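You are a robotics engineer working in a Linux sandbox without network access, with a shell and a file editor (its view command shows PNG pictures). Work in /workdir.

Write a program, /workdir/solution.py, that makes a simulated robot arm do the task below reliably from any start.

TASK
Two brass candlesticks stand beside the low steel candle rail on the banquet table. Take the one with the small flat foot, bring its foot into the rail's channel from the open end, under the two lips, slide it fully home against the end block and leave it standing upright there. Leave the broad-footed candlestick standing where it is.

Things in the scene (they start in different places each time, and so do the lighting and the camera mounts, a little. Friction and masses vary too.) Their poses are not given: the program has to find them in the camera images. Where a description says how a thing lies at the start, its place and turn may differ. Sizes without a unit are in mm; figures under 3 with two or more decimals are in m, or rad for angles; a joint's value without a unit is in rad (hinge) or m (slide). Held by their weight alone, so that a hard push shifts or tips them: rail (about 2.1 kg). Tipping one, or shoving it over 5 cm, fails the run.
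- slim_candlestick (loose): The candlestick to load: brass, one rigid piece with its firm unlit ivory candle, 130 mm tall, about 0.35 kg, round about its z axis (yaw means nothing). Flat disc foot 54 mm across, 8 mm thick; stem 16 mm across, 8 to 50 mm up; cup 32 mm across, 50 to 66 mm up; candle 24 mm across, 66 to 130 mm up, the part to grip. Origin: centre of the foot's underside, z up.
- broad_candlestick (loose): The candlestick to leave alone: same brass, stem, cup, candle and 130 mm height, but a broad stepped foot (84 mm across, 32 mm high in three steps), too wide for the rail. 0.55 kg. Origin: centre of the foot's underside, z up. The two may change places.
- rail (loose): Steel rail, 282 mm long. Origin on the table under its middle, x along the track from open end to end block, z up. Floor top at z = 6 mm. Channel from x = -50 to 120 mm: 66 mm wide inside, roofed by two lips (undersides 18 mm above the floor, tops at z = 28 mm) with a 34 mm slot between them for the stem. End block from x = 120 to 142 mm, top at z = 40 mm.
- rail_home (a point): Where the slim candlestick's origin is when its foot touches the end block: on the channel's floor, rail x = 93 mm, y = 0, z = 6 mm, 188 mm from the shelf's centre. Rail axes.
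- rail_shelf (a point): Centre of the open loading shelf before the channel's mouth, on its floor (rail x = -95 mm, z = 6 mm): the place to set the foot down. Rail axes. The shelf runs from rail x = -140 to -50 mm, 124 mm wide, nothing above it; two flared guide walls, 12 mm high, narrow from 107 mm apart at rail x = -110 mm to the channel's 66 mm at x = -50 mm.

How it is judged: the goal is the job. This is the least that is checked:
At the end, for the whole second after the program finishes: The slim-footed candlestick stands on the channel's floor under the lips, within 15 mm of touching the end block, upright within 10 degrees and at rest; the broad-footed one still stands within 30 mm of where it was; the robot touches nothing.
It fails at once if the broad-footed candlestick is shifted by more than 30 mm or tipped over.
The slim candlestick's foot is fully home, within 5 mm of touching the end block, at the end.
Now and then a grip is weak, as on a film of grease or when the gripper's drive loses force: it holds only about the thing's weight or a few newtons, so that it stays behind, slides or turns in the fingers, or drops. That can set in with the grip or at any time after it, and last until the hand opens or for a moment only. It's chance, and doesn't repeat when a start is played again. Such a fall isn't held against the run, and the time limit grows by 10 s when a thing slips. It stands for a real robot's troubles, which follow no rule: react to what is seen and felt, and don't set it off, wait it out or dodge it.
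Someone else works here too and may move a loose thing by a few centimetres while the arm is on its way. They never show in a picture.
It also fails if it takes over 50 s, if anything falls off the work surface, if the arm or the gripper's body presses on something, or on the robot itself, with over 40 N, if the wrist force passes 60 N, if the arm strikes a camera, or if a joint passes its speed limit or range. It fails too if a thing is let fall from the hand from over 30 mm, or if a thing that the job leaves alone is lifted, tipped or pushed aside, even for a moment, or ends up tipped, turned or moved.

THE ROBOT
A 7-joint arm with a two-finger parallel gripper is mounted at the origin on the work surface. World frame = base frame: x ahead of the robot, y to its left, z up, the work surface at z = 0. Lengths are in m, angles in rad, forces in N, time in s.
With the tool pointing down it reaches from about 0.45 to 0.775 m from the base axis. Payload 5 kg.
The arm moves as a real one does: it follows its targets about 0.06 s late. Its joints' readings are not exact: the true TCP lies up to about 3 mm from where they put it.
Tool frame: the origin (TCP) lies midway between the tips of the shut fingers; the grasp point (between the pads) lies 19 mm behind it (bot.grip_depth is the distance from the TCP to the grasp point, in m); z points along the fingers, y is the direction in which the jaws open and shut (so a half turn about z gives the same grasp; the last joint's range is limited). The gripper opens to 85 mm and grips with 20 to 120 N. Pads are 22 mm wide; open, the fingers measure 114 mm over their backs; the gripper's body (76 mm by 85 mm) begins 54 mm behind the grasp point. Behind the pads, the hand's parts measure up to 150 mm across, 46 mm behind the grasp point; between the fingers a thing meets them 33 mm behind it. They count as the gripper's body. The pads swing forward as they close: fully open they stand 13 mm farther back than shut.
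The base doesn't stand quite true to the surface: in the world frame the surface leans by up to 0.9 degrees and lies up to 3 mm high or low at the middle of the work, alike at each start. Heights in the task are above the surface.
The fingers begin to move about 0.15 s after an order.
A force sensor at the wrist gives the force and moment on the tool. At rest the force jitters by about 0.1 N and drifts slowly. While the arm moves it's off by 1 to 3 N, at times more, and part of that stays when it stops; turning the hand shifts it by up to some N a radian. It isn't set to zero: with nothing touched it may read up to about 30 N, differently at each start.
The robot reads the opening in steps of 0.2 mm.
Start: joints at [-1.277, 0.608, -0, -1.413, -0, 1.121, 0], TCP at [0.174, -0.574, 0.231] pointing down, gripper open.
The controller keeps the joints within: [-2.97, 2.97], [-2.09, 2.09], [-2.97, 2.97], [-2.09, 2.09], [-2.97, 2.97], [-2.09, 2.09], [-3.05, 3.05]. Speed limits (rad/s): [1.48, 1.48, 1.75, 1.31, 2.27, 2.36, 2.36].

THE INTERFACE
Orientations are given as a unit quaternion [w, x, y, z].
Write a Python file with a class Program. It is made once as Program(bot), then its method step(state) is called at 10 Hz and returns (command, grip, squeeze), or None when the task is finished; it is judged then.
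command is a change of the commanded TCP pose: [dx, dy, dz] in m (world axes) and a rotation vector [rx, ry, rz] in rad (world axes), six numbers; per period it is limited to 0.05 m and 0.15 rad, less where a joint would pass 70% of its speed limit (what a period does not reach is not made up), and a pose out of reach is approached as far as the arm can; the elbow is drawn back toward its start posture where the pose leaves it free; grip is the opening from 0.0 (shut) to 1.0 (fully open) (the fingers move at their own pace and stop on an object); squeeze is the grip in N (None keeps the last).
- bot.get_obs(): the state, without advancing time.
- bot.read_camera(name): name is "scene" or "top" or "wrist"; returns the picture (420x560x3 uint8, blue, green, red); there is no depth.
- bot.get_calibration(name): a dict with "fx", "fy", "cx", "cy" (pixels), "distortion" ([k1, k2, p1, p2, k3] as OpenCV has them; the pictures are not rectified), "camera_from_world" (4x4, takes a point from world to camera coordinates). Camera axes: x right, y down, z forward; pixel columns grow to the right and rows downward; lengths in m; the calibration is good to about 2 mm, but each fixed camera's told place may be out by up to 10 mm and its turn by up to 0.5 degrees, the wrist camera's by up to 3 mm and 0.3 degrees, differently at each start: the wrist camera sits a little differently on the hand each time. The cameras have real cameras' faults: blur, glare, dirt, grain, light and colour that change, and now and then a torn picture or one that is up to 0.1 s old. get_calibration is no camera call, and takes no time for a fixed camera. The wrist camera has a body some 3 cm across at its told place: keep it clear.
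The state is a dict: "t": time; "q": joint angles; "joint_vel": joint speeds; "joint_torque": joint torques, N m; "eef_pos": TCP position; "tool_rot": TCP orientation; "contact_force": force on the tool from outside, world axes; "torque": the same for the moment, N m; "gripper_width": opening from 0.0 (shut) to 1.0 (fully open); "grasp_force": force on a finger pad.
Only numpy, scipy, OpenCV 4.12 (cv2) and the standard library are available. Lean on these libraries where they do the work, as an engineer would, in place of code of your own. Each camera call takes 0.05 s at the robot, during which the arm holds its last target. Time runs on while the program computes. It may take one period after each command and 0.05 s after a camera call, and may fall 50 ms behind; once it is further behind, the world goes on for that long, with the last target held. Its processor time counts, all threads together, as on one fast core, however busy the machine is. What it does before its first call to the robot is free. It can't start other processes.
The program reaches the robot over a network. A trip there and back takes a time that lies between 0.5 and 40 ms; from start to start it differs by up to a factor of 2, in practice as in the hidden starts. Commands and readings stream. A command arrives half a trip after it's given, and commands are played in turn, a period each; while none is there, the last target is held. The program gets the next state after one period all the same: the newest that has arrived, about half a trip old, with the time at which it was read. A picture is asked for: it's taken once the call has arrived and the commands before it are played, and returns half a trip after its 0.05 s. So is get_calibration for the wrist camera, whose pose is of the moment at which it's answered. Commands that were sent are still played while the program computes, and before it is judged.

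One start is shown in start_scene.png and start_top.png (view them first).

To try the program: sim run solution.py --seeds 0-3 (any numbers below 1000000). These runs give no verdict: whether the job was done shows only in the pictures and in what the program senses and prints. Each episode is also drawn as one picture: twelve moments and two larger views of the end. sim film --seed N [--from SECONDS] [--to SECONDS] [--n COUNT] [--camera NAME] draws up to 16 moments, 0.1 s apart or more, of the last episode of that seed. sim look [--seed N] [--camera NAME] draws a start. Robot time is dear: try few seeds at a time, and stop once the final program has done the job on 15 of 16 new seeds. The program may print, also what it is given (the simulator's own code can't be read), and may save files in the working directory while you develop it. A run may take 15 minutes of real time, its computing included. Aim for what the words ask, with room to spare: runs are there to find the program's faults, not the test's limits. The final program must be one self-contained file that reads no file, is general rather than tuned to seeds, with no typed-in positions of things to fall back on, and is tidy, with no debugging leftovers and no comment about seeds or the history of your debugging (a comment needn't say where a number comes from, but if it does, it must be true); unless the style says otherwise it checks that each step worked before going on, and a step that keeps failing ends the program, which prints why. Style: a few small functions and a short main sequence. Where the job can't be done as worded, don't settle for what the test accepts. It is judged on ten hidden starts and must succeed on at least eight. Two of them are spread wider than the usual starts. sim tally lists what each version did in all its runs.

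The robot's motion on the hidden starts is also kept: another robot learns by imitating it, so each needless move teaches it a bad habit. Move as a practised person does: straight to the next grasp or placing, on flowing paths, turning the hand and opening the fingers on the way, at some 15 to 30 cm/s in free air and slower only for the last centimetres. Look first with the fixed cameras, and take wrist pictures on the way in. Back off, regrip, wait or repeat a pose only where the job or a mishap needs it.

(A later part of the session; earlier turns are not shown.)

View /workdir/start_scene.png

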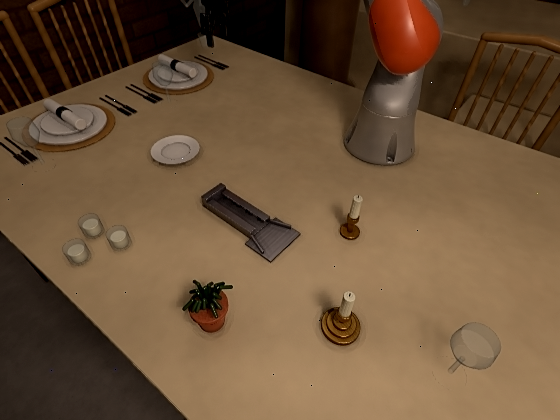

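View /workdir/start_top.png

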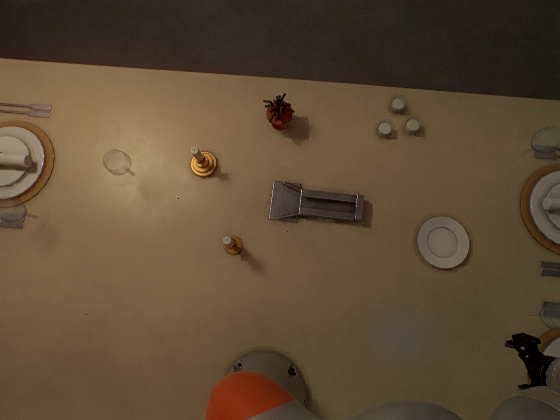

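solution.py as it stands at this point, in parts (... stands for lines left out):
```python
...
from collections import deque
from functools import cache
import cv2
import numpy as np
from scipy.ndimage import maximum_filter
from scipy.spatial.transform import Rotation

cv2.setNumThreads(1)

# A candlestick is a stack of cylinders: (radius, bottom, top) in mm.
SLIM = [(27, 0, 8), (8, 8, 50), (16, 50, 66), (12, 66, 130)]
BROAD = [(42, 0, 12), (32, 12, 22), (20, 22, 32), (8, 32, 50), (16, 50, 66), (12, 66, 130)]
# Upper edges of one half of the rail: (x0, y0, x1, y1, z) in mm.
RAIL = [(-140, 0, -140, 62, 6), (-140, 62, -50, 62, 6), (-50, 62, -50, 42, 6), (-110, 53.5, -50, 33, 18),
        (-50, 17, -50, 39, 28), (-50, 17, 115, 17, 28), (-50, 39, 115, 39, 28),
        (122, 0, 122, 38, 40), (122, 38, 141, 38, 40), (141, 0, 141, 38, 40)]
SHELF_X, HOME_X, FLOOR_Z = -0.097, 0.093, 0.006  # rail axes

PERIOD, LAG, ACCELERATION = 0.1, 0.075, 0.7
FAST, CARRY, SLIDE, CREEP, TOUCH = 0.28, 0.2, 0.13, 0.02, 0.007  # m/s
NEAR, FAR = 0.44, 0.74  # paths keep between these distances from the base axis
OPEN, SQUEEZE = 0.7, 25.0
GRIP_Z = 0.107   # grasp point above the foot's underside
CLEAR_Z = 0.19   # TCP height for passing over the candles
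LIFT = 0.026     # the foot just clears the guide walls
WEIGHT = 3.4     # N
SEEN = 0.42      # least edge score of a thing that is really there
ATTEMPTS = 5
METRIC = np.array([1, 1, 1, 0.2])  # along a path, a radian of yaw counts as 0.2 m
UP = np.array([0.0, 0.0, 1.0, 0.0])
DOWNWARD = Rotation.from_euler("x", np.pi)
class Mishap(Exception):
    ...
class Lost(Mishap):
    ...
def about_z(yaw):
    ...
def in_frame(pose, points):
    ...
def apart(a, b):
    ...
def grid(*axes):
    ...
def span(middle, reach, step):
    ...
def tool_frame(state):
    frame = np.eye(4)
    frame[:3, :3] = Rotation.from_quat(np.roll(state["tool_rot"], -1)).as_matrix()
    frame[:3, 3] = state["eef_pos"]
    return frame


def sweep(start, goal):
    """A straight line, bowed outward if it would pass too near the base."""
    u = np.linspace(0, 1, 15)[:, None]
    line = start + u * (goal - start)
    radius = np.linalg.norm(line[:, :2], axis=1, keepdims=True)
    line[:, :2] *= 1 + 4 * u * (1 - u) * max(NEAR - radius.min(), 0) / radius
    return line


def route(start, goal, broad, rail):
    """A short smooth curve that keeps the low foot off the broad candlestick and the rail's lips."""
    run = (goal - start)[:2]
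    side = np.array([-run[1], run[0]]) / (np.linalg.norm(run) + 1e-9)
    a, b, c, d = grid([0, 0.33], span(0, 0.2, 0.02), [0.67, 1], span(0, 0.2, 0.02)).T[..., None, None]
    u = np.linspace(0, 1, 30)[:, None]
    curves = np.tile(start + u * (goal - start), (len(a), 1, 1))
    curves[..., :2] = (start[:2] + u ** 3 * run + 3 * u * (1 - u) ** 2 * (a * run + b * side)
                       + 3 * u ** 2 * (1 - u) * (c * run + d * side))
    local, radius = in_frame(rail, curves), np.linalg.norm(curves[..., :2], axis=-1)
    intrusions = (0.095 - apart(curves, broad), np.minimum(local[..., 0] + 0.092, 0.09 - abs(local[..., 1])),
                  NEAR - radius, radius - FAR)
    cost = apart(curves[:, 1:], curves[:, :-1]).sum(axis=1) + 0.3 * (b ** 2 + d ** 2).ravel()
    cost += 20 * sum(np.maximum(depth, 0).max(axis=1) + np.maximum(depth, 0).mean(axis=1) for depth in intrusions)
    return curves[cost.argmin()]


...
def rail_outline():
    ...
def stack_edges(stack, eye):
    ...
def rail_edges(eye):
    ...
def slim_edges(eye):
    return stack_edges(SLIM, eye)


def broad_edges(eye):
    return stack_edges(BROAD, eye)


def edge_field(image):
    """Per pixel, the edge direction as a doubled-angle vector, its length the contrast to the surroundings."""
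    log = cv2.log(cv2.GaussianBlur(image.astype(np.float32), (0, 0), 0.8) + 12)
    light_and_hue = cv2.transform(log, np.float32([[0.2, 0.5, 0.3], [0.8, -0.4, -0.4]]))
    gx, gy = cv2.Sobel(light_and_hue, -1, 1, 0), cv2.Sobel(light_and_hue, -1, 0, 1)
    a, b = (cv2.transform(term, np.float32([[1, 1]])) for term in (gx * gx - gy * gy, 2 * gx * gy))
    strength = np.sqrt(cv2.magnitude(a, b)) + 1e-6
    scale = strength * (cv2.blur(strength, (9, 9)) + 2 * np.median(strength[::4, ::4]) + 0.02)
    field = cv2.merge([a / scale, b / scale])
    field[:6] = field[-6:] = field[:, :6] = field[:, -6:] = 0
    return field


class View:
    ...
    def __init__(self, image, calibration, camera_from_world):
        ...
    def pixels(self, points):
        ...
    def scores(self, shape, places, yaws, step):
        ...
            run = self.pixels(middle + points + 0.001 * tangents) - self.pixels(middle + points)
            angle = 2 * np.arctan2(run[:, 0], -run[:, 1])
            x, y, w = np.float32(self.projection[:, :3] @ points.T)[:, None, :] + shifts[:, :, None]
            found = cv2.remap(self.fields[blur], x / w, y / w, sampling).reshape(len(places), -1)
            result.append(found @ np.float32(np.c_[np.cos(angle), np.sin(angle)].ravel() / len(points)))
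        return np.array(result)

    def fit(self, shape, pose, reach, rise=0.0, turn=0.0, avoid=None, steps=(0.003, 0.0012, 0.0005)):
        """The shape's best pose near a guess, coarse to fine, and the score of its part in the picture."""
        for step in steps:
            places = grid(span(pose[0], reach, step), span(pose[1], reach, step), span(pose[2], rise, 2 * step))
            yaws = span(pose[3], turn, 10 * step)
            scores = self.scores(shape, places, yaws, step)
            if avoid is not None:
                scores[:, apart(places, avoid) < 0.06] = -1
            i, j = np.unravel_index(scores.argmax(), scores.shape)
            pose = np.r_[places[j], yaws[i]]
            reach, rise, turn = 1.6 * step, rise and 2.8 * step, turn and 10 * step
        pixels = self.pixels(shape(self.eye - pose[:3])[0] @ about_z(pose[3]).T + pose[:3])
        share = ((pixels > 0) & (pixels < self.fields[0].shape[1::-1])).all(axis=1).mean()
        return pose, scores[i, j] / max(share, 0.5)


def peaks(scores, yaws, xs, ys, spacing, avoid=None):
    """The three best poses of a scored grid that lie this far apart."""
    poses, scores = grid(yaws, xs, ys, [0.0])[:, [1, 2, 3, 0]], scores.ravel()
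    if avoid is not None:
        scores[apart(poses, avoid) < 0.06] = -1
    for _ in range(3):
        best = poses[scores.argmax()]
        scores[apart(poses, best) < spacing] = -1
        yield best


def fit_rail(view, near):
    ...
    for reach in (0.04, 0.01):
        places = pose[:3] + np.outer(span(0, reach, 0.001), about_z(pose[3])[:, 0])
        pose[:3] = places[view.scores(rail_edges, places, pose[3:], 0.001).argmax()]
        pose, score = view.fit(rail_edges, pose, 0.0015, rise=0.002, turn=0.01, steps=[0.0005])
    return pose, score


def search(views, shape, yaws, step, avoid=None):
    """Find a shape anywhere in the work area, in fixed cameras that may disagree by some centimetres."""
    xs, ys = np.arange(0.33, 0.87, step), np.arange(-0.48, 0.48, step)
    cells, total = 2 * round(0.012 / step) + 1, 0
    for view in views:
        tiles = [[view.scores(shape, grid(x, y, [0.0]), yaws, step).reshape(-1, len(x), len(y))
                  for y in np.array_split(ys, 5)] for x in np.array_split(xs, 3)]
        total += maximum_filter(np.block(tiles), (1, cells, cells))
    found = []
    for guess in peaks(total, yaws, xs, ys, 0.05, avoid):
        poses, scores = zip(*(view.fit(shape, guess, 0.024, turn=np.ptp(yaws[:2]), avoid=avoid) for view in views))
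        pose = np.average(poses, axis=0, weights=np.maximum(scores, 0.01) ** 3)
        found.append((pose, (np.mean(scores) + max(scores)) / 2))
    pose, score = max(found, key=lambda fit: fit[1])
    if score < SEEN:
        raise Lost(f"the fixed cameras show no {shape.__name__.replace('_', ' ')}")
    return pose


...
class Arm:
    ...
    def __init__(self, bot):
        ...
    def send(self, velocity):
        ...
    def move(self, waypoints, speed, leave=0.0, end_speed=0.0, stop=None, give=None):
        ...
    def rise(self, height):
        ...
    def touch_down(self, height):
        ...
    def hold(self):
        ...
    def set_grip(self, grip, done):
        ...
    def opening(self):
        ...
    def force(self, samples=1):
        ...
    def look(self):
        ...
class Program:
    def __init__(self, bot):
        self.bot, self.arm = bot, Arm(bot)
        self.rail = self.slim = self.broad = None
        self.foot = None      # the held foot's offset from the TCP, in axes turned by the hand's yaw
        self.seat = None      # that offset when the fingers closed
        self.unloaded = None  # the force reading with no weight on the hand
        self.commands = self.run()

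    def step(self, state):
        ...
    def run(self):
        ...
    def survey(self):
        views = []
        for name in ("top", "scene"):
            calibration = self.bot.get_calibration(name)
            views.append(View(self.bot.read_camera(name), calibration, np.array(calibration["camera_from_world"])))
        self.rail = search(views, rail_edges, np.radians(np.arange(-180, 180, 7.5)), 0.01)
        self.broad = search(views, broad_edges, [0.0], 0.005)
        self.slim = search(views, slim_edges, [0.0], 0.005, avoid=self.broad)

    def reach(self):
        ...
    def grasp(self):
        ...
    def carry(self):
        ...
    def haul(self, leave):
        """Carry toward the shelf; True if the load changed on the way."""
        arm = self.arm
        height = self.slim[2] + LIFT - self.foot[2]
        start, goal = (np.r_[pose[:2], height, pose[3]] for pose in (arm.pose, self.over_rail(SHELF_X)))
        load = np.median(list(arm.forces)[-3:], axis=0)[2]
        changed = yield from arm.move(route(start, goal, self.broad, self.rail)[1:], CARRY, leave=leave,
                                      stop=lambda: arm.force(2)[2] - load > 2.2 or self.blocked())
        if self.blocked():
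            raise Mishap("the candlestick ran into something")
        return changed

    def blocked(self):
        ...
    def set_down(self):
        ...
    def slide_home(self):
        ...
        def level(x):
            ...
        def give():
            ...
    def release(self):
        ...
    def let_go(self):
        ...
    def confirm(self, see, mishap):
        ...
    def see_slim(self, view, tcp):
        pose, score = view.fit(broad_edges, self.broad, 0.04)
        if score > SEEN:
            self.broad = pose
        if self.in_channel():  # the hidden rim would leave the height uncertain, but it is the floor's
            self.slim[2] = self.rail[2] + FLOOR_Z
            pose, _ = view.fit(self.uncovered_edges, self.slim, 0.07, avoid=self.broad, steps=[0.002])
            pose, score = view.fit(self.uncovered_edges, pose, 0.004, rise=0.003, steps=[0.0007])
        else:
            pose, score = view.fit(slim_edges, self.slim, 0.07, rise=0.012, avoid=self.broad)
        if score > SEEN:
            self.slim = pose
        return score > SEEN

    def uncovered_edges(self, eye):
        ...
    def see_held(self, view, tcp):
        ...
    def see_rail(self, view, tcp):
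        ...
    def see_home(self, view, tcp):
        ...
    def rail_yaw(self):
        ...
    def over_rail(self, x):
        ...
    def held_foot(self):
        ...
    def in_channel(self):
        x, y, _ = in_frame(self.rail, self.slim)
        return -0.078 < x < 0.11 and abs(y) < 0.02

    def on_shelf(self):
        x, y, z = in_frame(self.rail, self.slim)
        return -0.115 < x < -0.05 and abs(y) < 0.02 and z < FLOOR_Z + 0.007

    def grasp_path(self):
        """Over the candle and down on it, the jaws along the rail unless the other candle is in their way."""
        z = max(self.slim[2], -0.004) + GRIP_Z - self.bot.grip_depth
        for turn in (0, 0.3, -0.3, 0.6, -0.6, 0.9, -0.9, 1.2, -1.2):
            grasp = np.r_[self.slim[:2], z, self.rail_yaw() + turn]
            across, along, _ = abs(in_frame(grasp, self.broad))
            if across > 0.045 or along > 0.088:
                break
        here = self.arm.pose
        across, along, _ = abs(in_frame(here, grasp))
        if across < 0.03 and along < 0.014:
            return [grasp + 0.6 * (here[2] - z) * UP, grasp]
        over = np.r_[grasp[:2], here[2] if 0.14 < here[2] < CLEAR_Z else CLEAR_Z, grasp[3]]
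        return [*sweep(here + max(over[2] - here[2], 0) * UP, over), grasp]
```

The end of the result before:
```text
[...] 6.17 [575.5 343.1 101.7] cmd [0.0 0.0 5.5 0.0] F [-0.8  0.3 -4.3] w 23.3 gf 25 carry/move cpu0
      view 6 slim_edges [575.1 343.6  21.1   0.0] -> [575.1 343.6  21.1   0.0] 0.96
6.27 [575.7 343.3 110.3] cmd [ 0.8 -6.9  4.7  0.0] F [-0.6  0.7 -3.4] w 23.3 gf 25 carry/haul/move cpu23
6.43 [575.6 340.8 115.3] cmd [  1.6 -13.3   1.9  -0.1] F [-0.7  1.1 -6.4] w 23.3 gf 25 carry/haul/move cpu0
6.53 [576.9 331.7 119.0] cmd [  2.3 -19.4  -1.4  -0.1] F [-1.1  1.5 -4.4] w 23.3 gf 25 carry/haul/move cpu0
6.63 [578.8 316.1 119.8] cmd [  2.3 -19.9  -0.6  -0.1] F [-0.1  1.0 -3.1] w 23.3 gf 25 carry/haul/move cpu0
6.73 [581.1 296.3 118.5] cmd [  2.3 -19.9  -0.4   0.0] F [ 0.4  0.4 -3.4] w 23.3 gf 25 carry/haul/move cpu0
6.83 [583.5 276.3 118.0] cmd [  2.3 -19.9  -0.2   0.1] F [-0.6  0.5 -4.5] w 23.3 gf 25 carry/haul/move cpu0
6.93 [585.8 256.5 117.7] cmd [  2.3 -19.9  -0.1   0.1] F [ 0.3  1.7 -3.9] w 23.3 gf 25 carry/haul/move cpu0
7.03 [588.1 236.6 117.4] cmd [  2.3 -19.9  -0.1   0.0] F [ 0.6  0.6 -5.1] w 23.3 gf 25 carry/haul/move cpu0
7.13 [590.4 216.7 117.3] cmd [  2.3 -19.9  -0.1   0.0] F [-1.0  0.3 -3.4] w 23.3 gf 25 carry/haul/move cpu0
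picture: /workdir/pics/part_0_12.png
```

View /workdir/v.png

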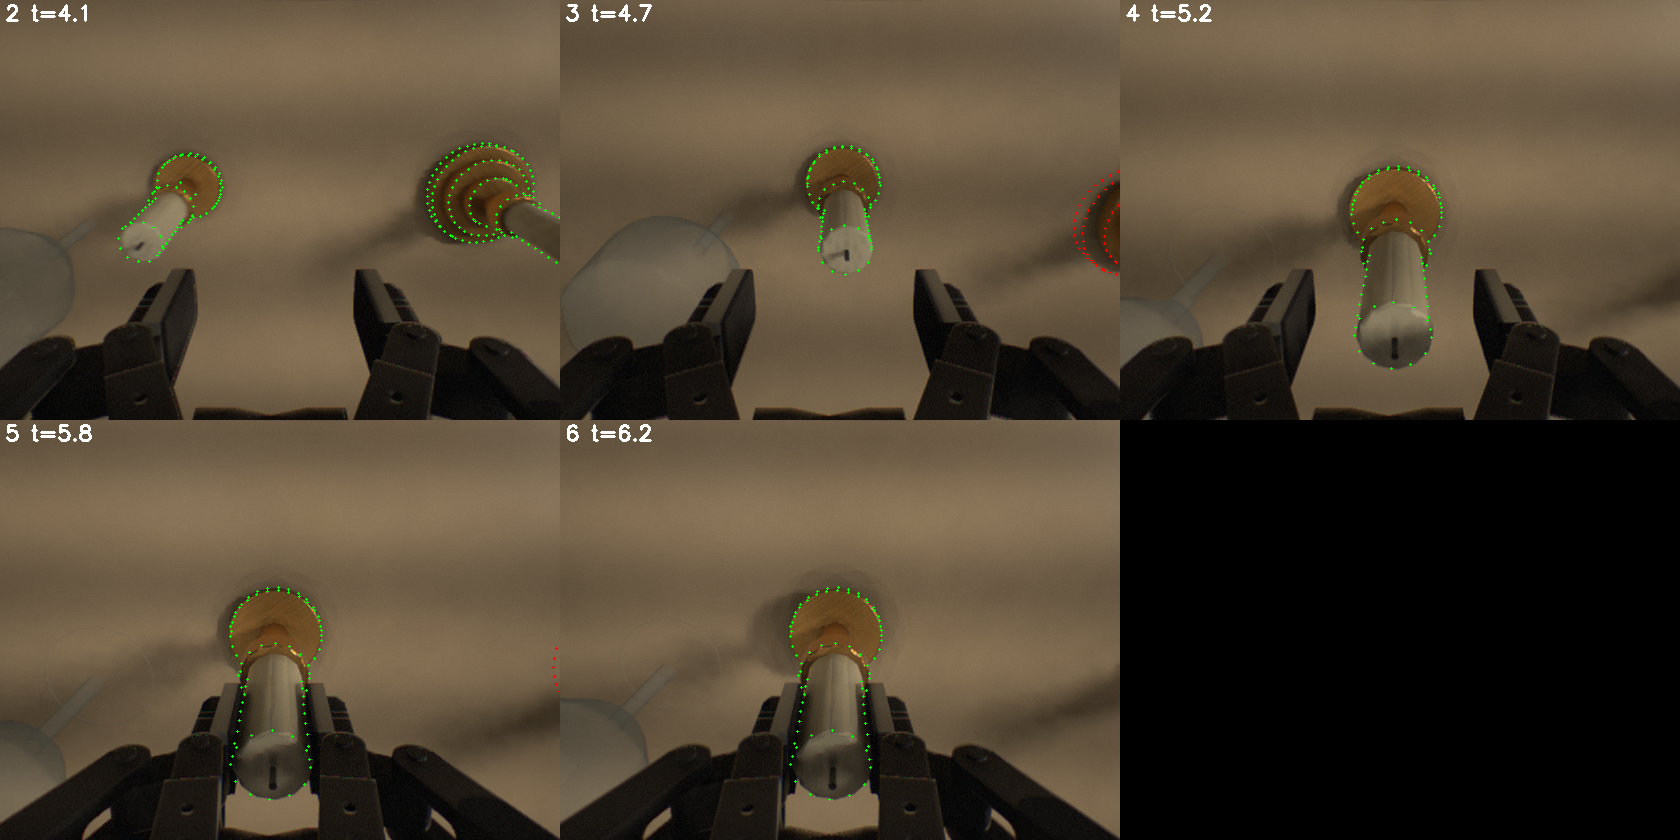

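```bash
cd /workdir; export OMP_NUM_THREADS=1 OPENBLAS_NUM_THREADS=1; cat > t5.py <<'E'
import pickle,glob,numpy as np,solution as S,cv2
from functools import partial
np.set_printoptions(precision=3,suppress=True,linewidth=200)
VS=[]
for n in (14,17,12,19,3,10,16,5):
    L=pickle.load(open(f'logs/{n}.pkl','rb')); VS.append([(S.View(*L['views'][k][:3]),L['views'][k]) for k in (0,1)])
def sh(st):
    def e(eye): return S.stack_edges(st,eye)
    return e
S.SEEN=0
def opt(mk,p,steps):
    pos=[S.search([v for v,_ in vs],sh(mk(p)),[0.],.005) if False else None for vs in VS]
    return pos
def find(vs,st,xs,ys):
    t=sum(S.maximum_filter(v.scores(sh(st),S.grid(xs,ys,[0.]),[0.],.005).reshape(len(xs),len(ys)),5) for v,_ in vs)
    return np.r_[S.grid(xs,ys,[0.])[t.argmax()],0]
out=[]
for name,mk,p,xs,ys in (('glass',lambda p:[(4,0,p[1]),(p[0],p[1],p[2])],[40,80,130],np.arange(.4,.8,.005),np.arange(.39,.65,.005)),
                        ('pot',lambda p:[(p[0],0,p[1]),(p[2],p[1],p[3])],[34,50,40,65],np.arange(.72,.95,.005),np.arange(-.15,.15,.005))):
  for it in range(2):
    G=[find(vs,mk(p),xs,ys) for vs in VS]
    def f(p):
        r=[[v.fit(sh(mk(p)),g,.024,steps=[.003,.001]) for v,_ in vs] for vs,g in zip(VS,G)]
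        return np.mean([a[1]+b[1]-5*np.linalg.norm(a[0]-b[0]) for a,b in r]),r
    best,r=f(p)
    for d in (8,4,2,1):
      imp=True
      while imp:
        imp=False
        for i in range(len(p)):
          for s in (d,-d):
            q=list(p);q[i]+=s;b,rr=f(q)
            if b>best: best,p,r,imp=b,q,rr,True
  print(name,p,best)
  for a,b in r: print(a[0][:2],b[0][:2],'%.2f %.2f'%(a[1],b[1]))
  for j in (1,0):
   row=[]
   for vs,rr in list(zip(VS,r))[:6]:
    v,(im,c,m,t)=vs[j];K=np.array([[c["fx"],0,c["cx"]],[0,c["fy"],c["cy"]],[0,0,1]]);im=cv2.undistort(im,K,np.array(c['distortion']));q=rr[j][0]
    U=v.pixels(sh(mk(p))(v.eye-q[:3])[0]+q[:3]);c0=U.mean(0)
    M=np.float32([[3,0,150-3*c0[0]],[0,3,150-3*c0[1]]]);t=cv2.warpAffine(im,M,(300,300),flags=cv2.INTER_CUBIC)
    for u in U: cv2.circle(t,tuple((3*(u-c0)+150).round().astype(int)),1,(0,255,0),-1)
    row.append(t)
   out.append(np.hstack(row))
cv2.imwrite('v.png',np.vstack(out))
E
python3 t5.py
```

View /workdir/v.png

```text
glass [32, 77, 139] 1.235961454760218
[0.584 0.445] [0.567 0.431] 0.78 0.54
[0.569 0.444] [0.56  0.431] 0.57 0.70
[0.664 0.547] [0.628 0.528] 0.59 0.86
[0.657 0.516] [0.645 0.512] 0.68 0.64
[0.651 0.495] [0.624 0.493] 0.68 0.64
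[0.648 0.507] [0.63  0.506] 0.76 0.75
[0.672 0.527] [0.666 0.538] 0.45 0.64
[0.71  0.484] [0.687 0.478] 0.87 0.60
pot [26, 41, 40, 74] 2.303048681995546
[0.839 0.064] [0.846 0.062] 1.21 1.04
[0.842 0.071] [0.858 0.069] 1.17 1.11
[0.855 0.016] [0.839 0.01 ] 0.97 1.15
[ 0.835 -0.029] [ 0.844 -0.022] 1.45 1.06
[0.833 0.04 ] [0.839 0.044] 1.53 1.30
[ 0.809 -0.032] [ 0.817 -0.026] 1.27 1.18
[0.814 0.056] [0.831 0.077] 1.21 1.00
[ 0.793 -0.001] [ 0.802 -0.001] 1.28 1.02
```

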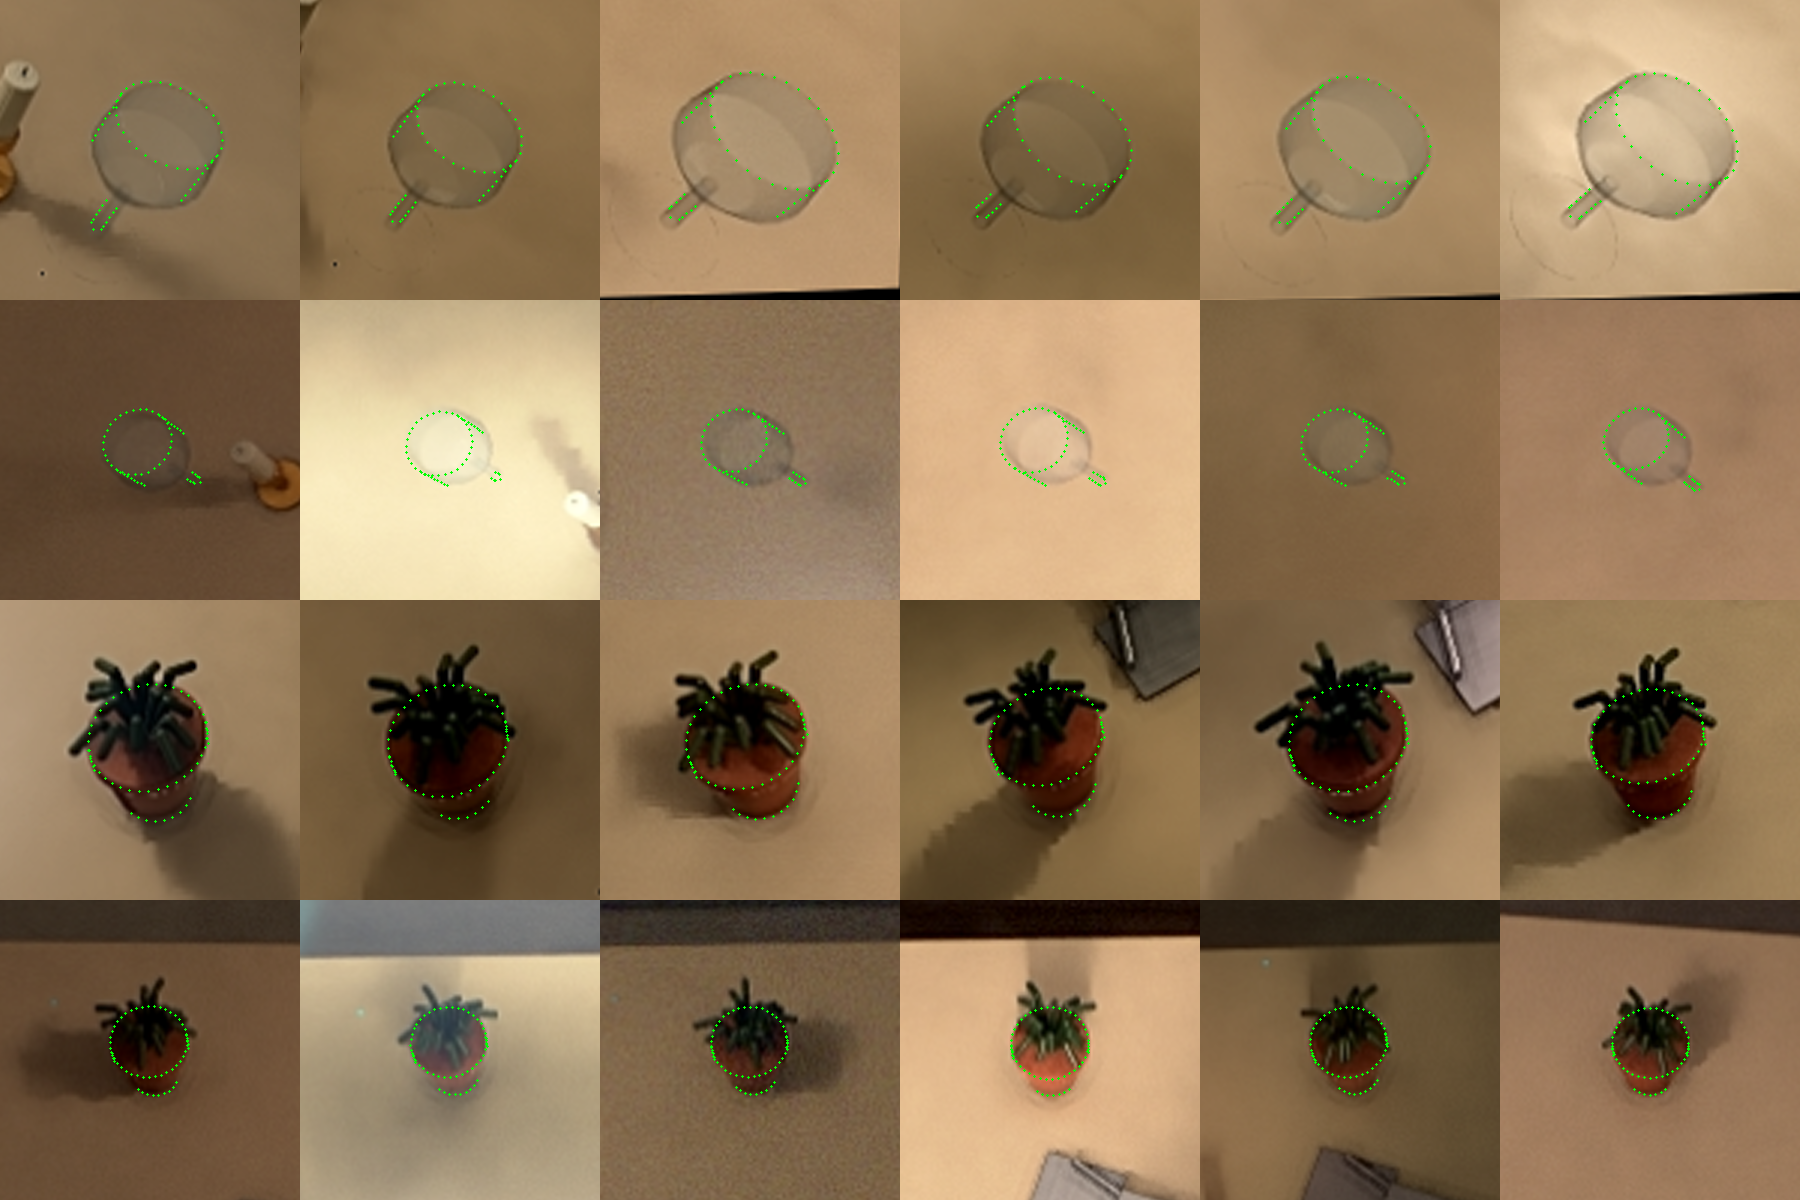

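```bash
cd /workdir; export OMP_NUM_THREADS=1 OPENBLAS_NUM_THREADS=1; sed -i 's/\[(4,0,p\[1\]),(p\[0\],p\[1\],p\[2\])\],\[40,80,130\]/[(4,0,p[1]),(p[0],p[1]-1,p[1]),(p[0],p[1],p[2])],[36,90,135]/' t5.py; python3 t5.py | head -9
```

View /workdir/v.png

```text
glass [36, 95, 130] 1.2244222877047641
[0.582 0.447] [0.568 0.433] 0.62 0.58
[0.574 0.445] [0.561 0.431] 0.52 0.71
[0.666 0.546] [0.629 0.527] 0.63 0.83
[0.662 0.516] [0.647 0.513] 0.66 0.71
[0.653 0.494] [0.625 0.493] 0.61 0.65
[0.65  0.506] [0.629 0.506] 0.77 0.79
[0.671 0.531] [0.667 0.538] 0.45 0.64
[0.711 0.483] [0.688 0.478] 0.88 0.63
```

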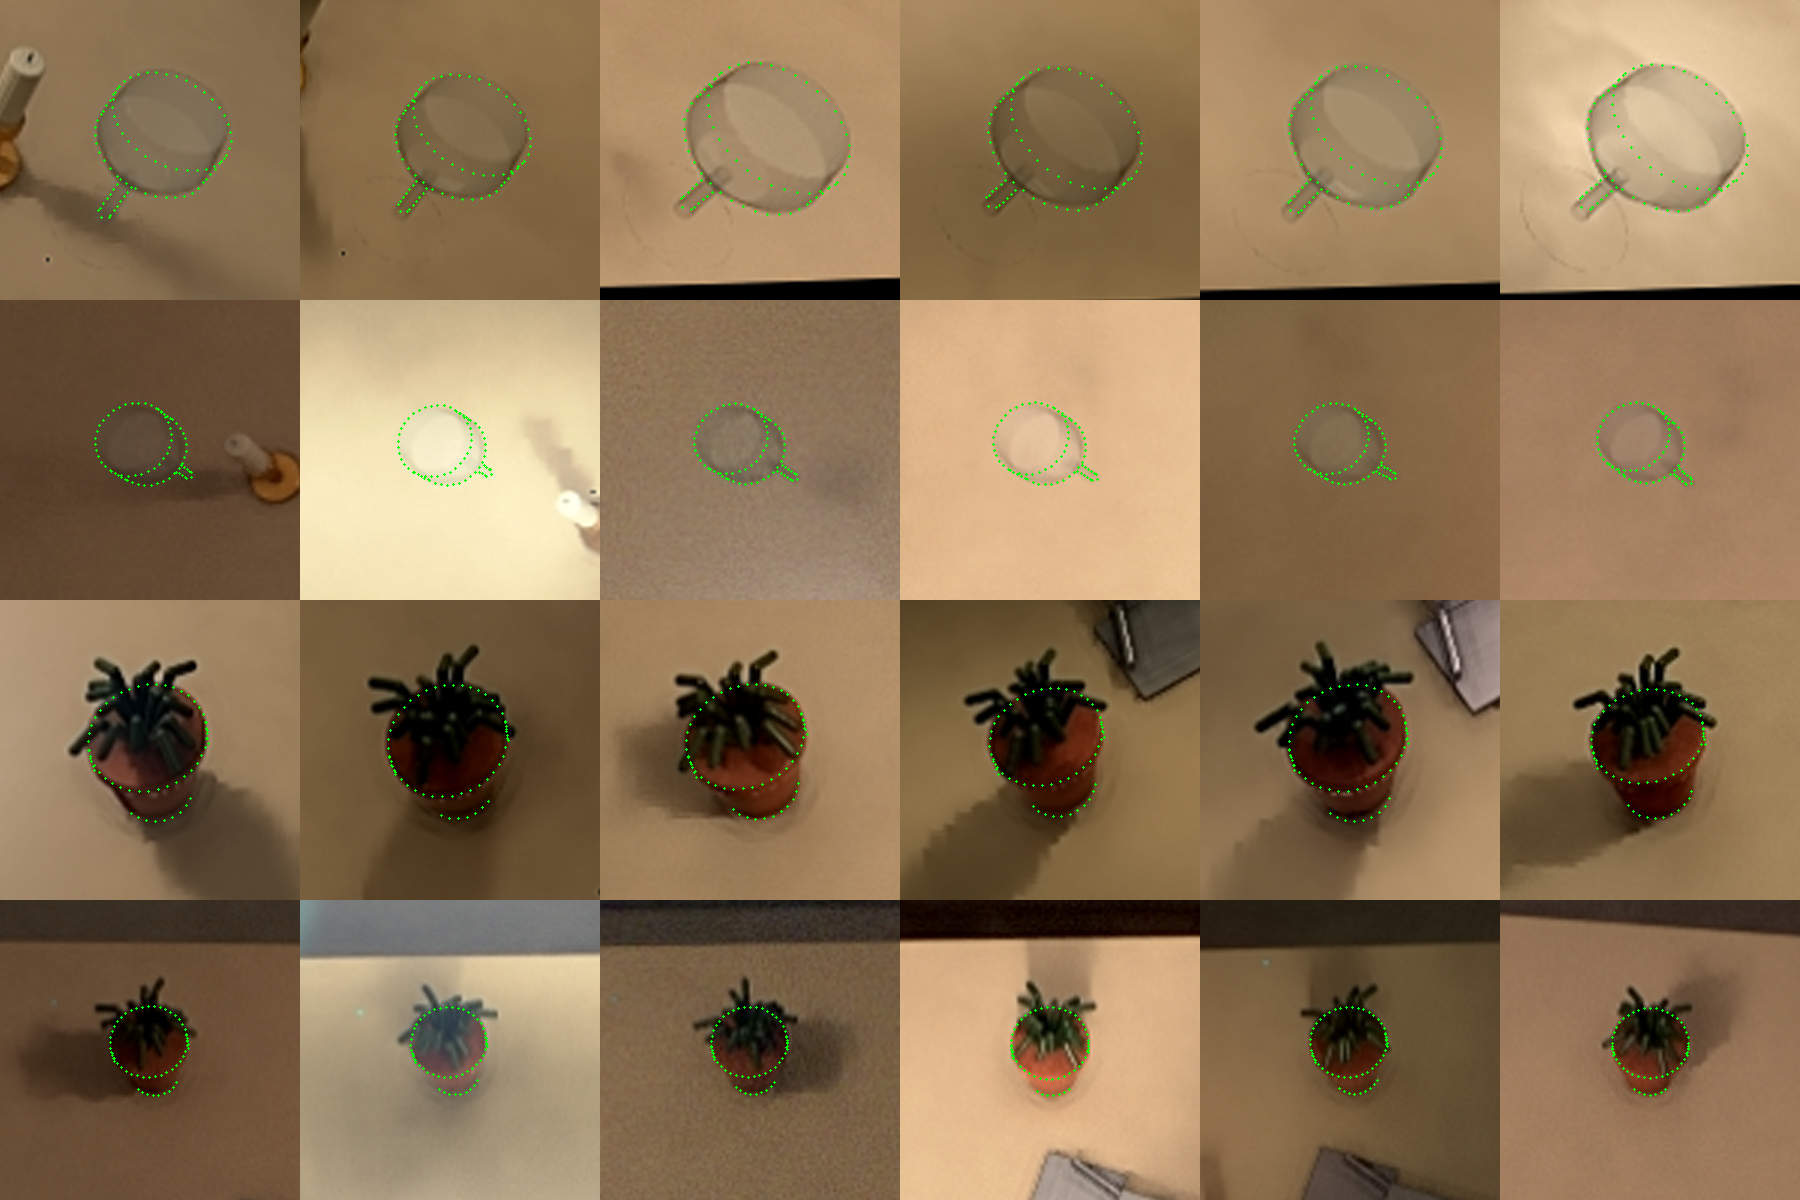

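```bash
cd /workdir; export OMP_NUM_THREADS=1 OPENBLAS_NUM_THREADS=1; sed -i 's/\[36,90,135\]/[35,117,151]/' t5.py; python3 t5.py | head -9; cp solution.py v13.py; python3 - <<'E'
s=open('solution.py').read()
def rep(a,b):
    global s
    assert s.count(a)==1,(s.count(a),a)
    s=s.replace(a,b)
rep("# A candlestick is a stack of cylinders","# A round thing is a stack of cylinders")
rep("# Upper edges of one half","GLASS = [(4, 0, 116), (35, 116, 117), (35, 117, 151)]\nPOT = [(26, 0, 41), (40, 41, 74)]\n# Upper edges of one half")
rep('''def edge_field(''','''def glass_edges(eye):
    return stack_edges(GLASS, eye)


def pot_edges(eye):
    return stack_edges(POT, eye)


def edge_field(''')
# avoid: a list of poses
rep("turn=0.0, avoid=None, steps","turn=0.0, avoid=(), steps")
rep('''            if avoid is not None:
                scores[:, apart(places, avoid) < 0.06] = -1
''','''            for taken in avoid:
                scores[:, apart(places, taken) < 0.06] = -1
''')
rep("spacing, avoid=None)","spacing, avoid=())")
rep('''    if avoid is not None:
        scores[apart(poses, avoid) < 0.06] = -1
''','''    for taken in avoid:
        scores[apart(poses, taken) < 0.06] = -1
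''')
rep("def search(views, shape, yaws, step, avoid=None):","def search(views, shape, yaws=(0.0,), step=0.005, width=0.48, avoid=()):")
rep("np.arange(-0.48, 0.48, step)","np.arange(-width, width, step)")
rep('''        self.broad = search(views, broad_edges, [0.0], 0.005)
        self.slim = search(views, slim_edges, [0.0], 0.005, avoid=self.broad)
''','''        self.broad = search(views, broad_edges)
        self.slim = search(views, slim_edges, avoid=[self.broad])
        taken, self.clutter = [self.broad, self.slim], []
        for shape, radius in ((pot_edges, 0.05), (glass_edges, 0.037)):
            with suppress(Lost):
                taken.append(search(views, shape, width=0.6, avoid=taken))
                self.clutter.append((taken[-1], radius))
''')
s=s.replace("avoid=self.broad","avoid=[self.broad]")
rep("from functools","from contextlib import suppress\nfrom functools")
rep("        self.foot = None      #","        self.clutter = []     # other tall things on the table: (pose, radius)\n        self.foot = None      #")
rep('''def route(start, goal, broad, rail):
    """A short smooth curve that keeps the low foot off the broad candlestick and the rail's lips."""''','''def route(start, goal, obstacles, rail):
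    """A short smooth curve that keeps the hand and the low foot off the obstacles and the rail's lips."""''')
rep('''    intrusions = (0.095 - apart(curves, broad), np.minimum(local[..., 0] + 0.092, 0.09 - abs(local[..., 1])),
                  NEAR - radius, radius - FAR)
''','''    intrusions = [np.minimum(local[..., 0] + 0.092, 0.09 - abs(local[..., 1])), NEAR - radius, radius - FAR]
    intrusions += [size + 0.075 - apart(curves, place) for place, size in obstacles]
''')
rep("route(start, goal, self.broad, self.rail)","route(start, goal, self.obstacles(), self.rail)")
rep('''def sweep(''','''def clear_yaw(place, wanted, obstacles):
    """The yaw nearest the wanted one at which the open hand has room round this place."""
    def cost(yaw):
        gaps = [np.linalg.norm(np.maximum(abs(in_frame(np.r_[place[:3], yaw], pose)[:2]) - HAND, 0)) - size
                for pose, size in obstacles]
        return max(0.02 - min(gaps), 0) + 0.005 * abs(yaw - wanted)
    return min(span(wanted, 1.5, 0.1), key=cost)


def sweep(''')
rep("GRIP_Z = 0.107 ","HAND = (0.025, 0.07)    # half the open hand's extent across and along the jaws\nGRIP_Z = 0.107 ")
a=s.index("    def grasp_path(self):");b=s.index("        across, along, _ = abs(in_frame(here, grasp))")
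s=s[:a]+'''    def obstacles(self):
        return [(self.broad, 0.02), *self.clutter]

    def grasp_path(self):
        """Over the candle and down on it, the jaws along the rail unless something is in their way."""
        here = self.arm.pose
        yaw = clear_yaw(self.slim, here[3] if apart(here, self.slim) < 0.04 else self.rail_yaw(), self.obstacles())
        z = max(self.slim[2], -0.004) + GRIP_Z - self.bot.grip_depth
        grasp = np.r_[self.slim[:2], z, yaw]
'''+s[b:]
open('solution.py','w').write(s)
E
cat > t6.py <<'E'
import pickle,glob,numpy as np,solution as S,time
np.set_printoptions(precision=3,suppress=True,linewidth=200)
D=[]
for f in sorted(glob.glob('d/p*.pkl'),key=lambda f:int(f.split('/p')[1].split('_')[0])):
    d=pickle.load(open(f,'rb')); D.append({n:(d[n][1],d[n+'_c']) for n in ('top','scene')})
for n in range(12,25):
    L=pickle.load(open(f'logs/{n}.pkl','rb')); D.append({nm:L['views'][k][:2] for k,nm in enumerate(('top','scene'))})
for d in D:
    class B:
        get_calibration=lambda s,n:d[n][1]
        read_camera=lambda s,n:d[n][0]
    P=S.Program.__new__(S.Program);P.bot=B();t=time.process_time();P.survey();t=time.process_time()-t
    print(P.slim[:2],[(c[:2],round(float(S.apart(c,P.slim)),3)) for c,r in P.clutter],'broad %.3f'%S.apart(P.broad,P.slim),'turn %.1f'%(S.clear_yaw(P.slim,P.rail_yaw(),P.obstacles())-P.rail_yaw()),'%.2f'%t)
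E
python3 t6.py
```

```text
glass [35, 102, 140] 1.210443224088887
[0.585 0.445] [0.575 0.432] 0.66 0.61
[0.572 0.441] [0.569 0.43 ] 0.46 0.68
[0.663 0.541] [0.634 0.525] 0.59 0.81
[0.659 0.512] [0.652 0.511] 0.60 0.70
[0.651 0.49 ] [0.632 0.49 ] 0.56 0.63
[0.648 0.503] [0.637 0.503] 0.71 0.77
[0.668 0.526] [0.672 0.536] 0.42 0.65
[0.708 0.479] [0.693 0.476] 0.85 0.61
[0.599 0.192] [(array([ 0.848, -0.017]), 0.326), (array([0.545, 0.491]), 0.304)] broad 0.122 turn 0.0 0.70
[0.548 0.289] [(array([0.817, 0.052]), 0.359), (array([0.665, 0.486]), 0.229)] broad 0.137 turn 0.0 0.65
[0.518 0.159] [(array([0.848, 0.014]), 0.361), (array([0.672, 0.49 ]), 0.366)] broad 0.118 turn 0.0 0.61
[0.526 0.232] [(array([ 0.834, -0.025]), 0.401), (array([0.622, 0.475]), 0.261)] broad 0.103 turn 0.2 0.69
[0.598 0.167] [(array([0.836, 0.042]), 0.268), (array([0.644, 0.485]), 0.322)] broad 0.111 turn 0.0 0.67
[0.537 0.252] [(array([ 0.795, -0.001]), 0.362), (array([0.702, 0.473]), 0.275)] broad 0.101 turn 0.4 0.72
[0.492 0.211] [(array([0.852, 0.   ]), 0.417), (array([0.707, 0.475]), 0.341)] broad 0.166 turn 0.0 0.73
[0.666 0.232] [(array([ 0.812, -0.009]), 0.282), (array([0.624, 0.441]), 0.213)] broad 0.251 turn 0.0 0.70
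[0.479 0.191] [(array([0.832, 0.081]), 0.369), (array([0.628, 0.45 ]), 0.299)] broad 0.114 turn 0.0 0.74
[0.59  0.126] [(array([0.806, 0.032]), 0.235), (array([0.69 , 0.472]), 0.359)] broad 0.109 turn 0.4 0.72
[0.644 0.249] [(array([ 0.813, -0.029]), 0.325), (array([0.644, 0.497]), 0.248)] broad 0.203 turn 0.0 0.63
[0.514 0.305] [(array([0.85 , 0.071]), 0.41), (array([0.574, 0.431]), 0.139)] broad 0.144 turn 0.0 0.67
[0.653 0.182] [(array([0.845, 0.012]), 0.256), (array([0.647, 0.526]), 0.344)] broad 0.212 turn 0.0 0.67
[0.37  0.293] [(array([0.827, 0.009]), 0.538), (array([0.62, 0.44]), 0.289)] broad 0.278 turn 0.0 0.72
[0.581 0.344] [(array([0.842, 0.063]), 0.384), (array([ 0.452, -0.398]), 0.753)] broad 0.246 turn 0.0 0.70
[0.502 0.087] [(array([ 0.833, -0.034]), 0.352), (array([0.705, 0.399]), 0.372)] broad 0.202 turn 0.0 0.64
[0.581 0.308] [(array([0.82 , 0.064]), 0.342), (array([0.675, 0.529]), 0.24)] broad 0.183 turn 0.0 0.65
[0.514 0.305] [(array([0.85 , 0.071]), 0.41), (array([0.575, 0.43 ]), 0.139)] broad 0.144 turn 0.0 0.64
[0.419 0.289] [(array([ 0.79 , -0.041]), 0.497), (array([0.677, 0.473]), 0.318)] broad 0.200 turn 0.0 0.63
[0.538 0.201] [(array([ 0.838, -0.027]), 0.377), (array([0.752, 0.24 ]), 0.218)] broad 0.140 turn 0.0 0.64
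[0.47  0.154] [(array([0.828, 0.007]), 0.387), (array([0.564, 0.509]), 0.367)] broad 0.225 turn 0.0 0.62
[0.571 0.175] [(array([ 0.842, -0.053]), 0.354), (array([ 0.485, -0.423]), 0.605)] broad 0.145 turn 0.0 0.63
[0.568 0.033] [(array([0.778, 0.033]), 0.21), (array([0.586, 0.163]), 0.132)] broad 0.178 turn 0.0 0.63
[0.471 0.303] [(array([ 0.831, -0.024]), 0.487), (array([0.6  , 0.457]), 0.201)] broad 0.166 turn 0.0 0.61
[0.634 0.162] [(array([ 0.829, -0.054]), 0.291), (array([0.63 , 0.417]), 0.255)] broad 0.133 turn 0.0 0.64
```

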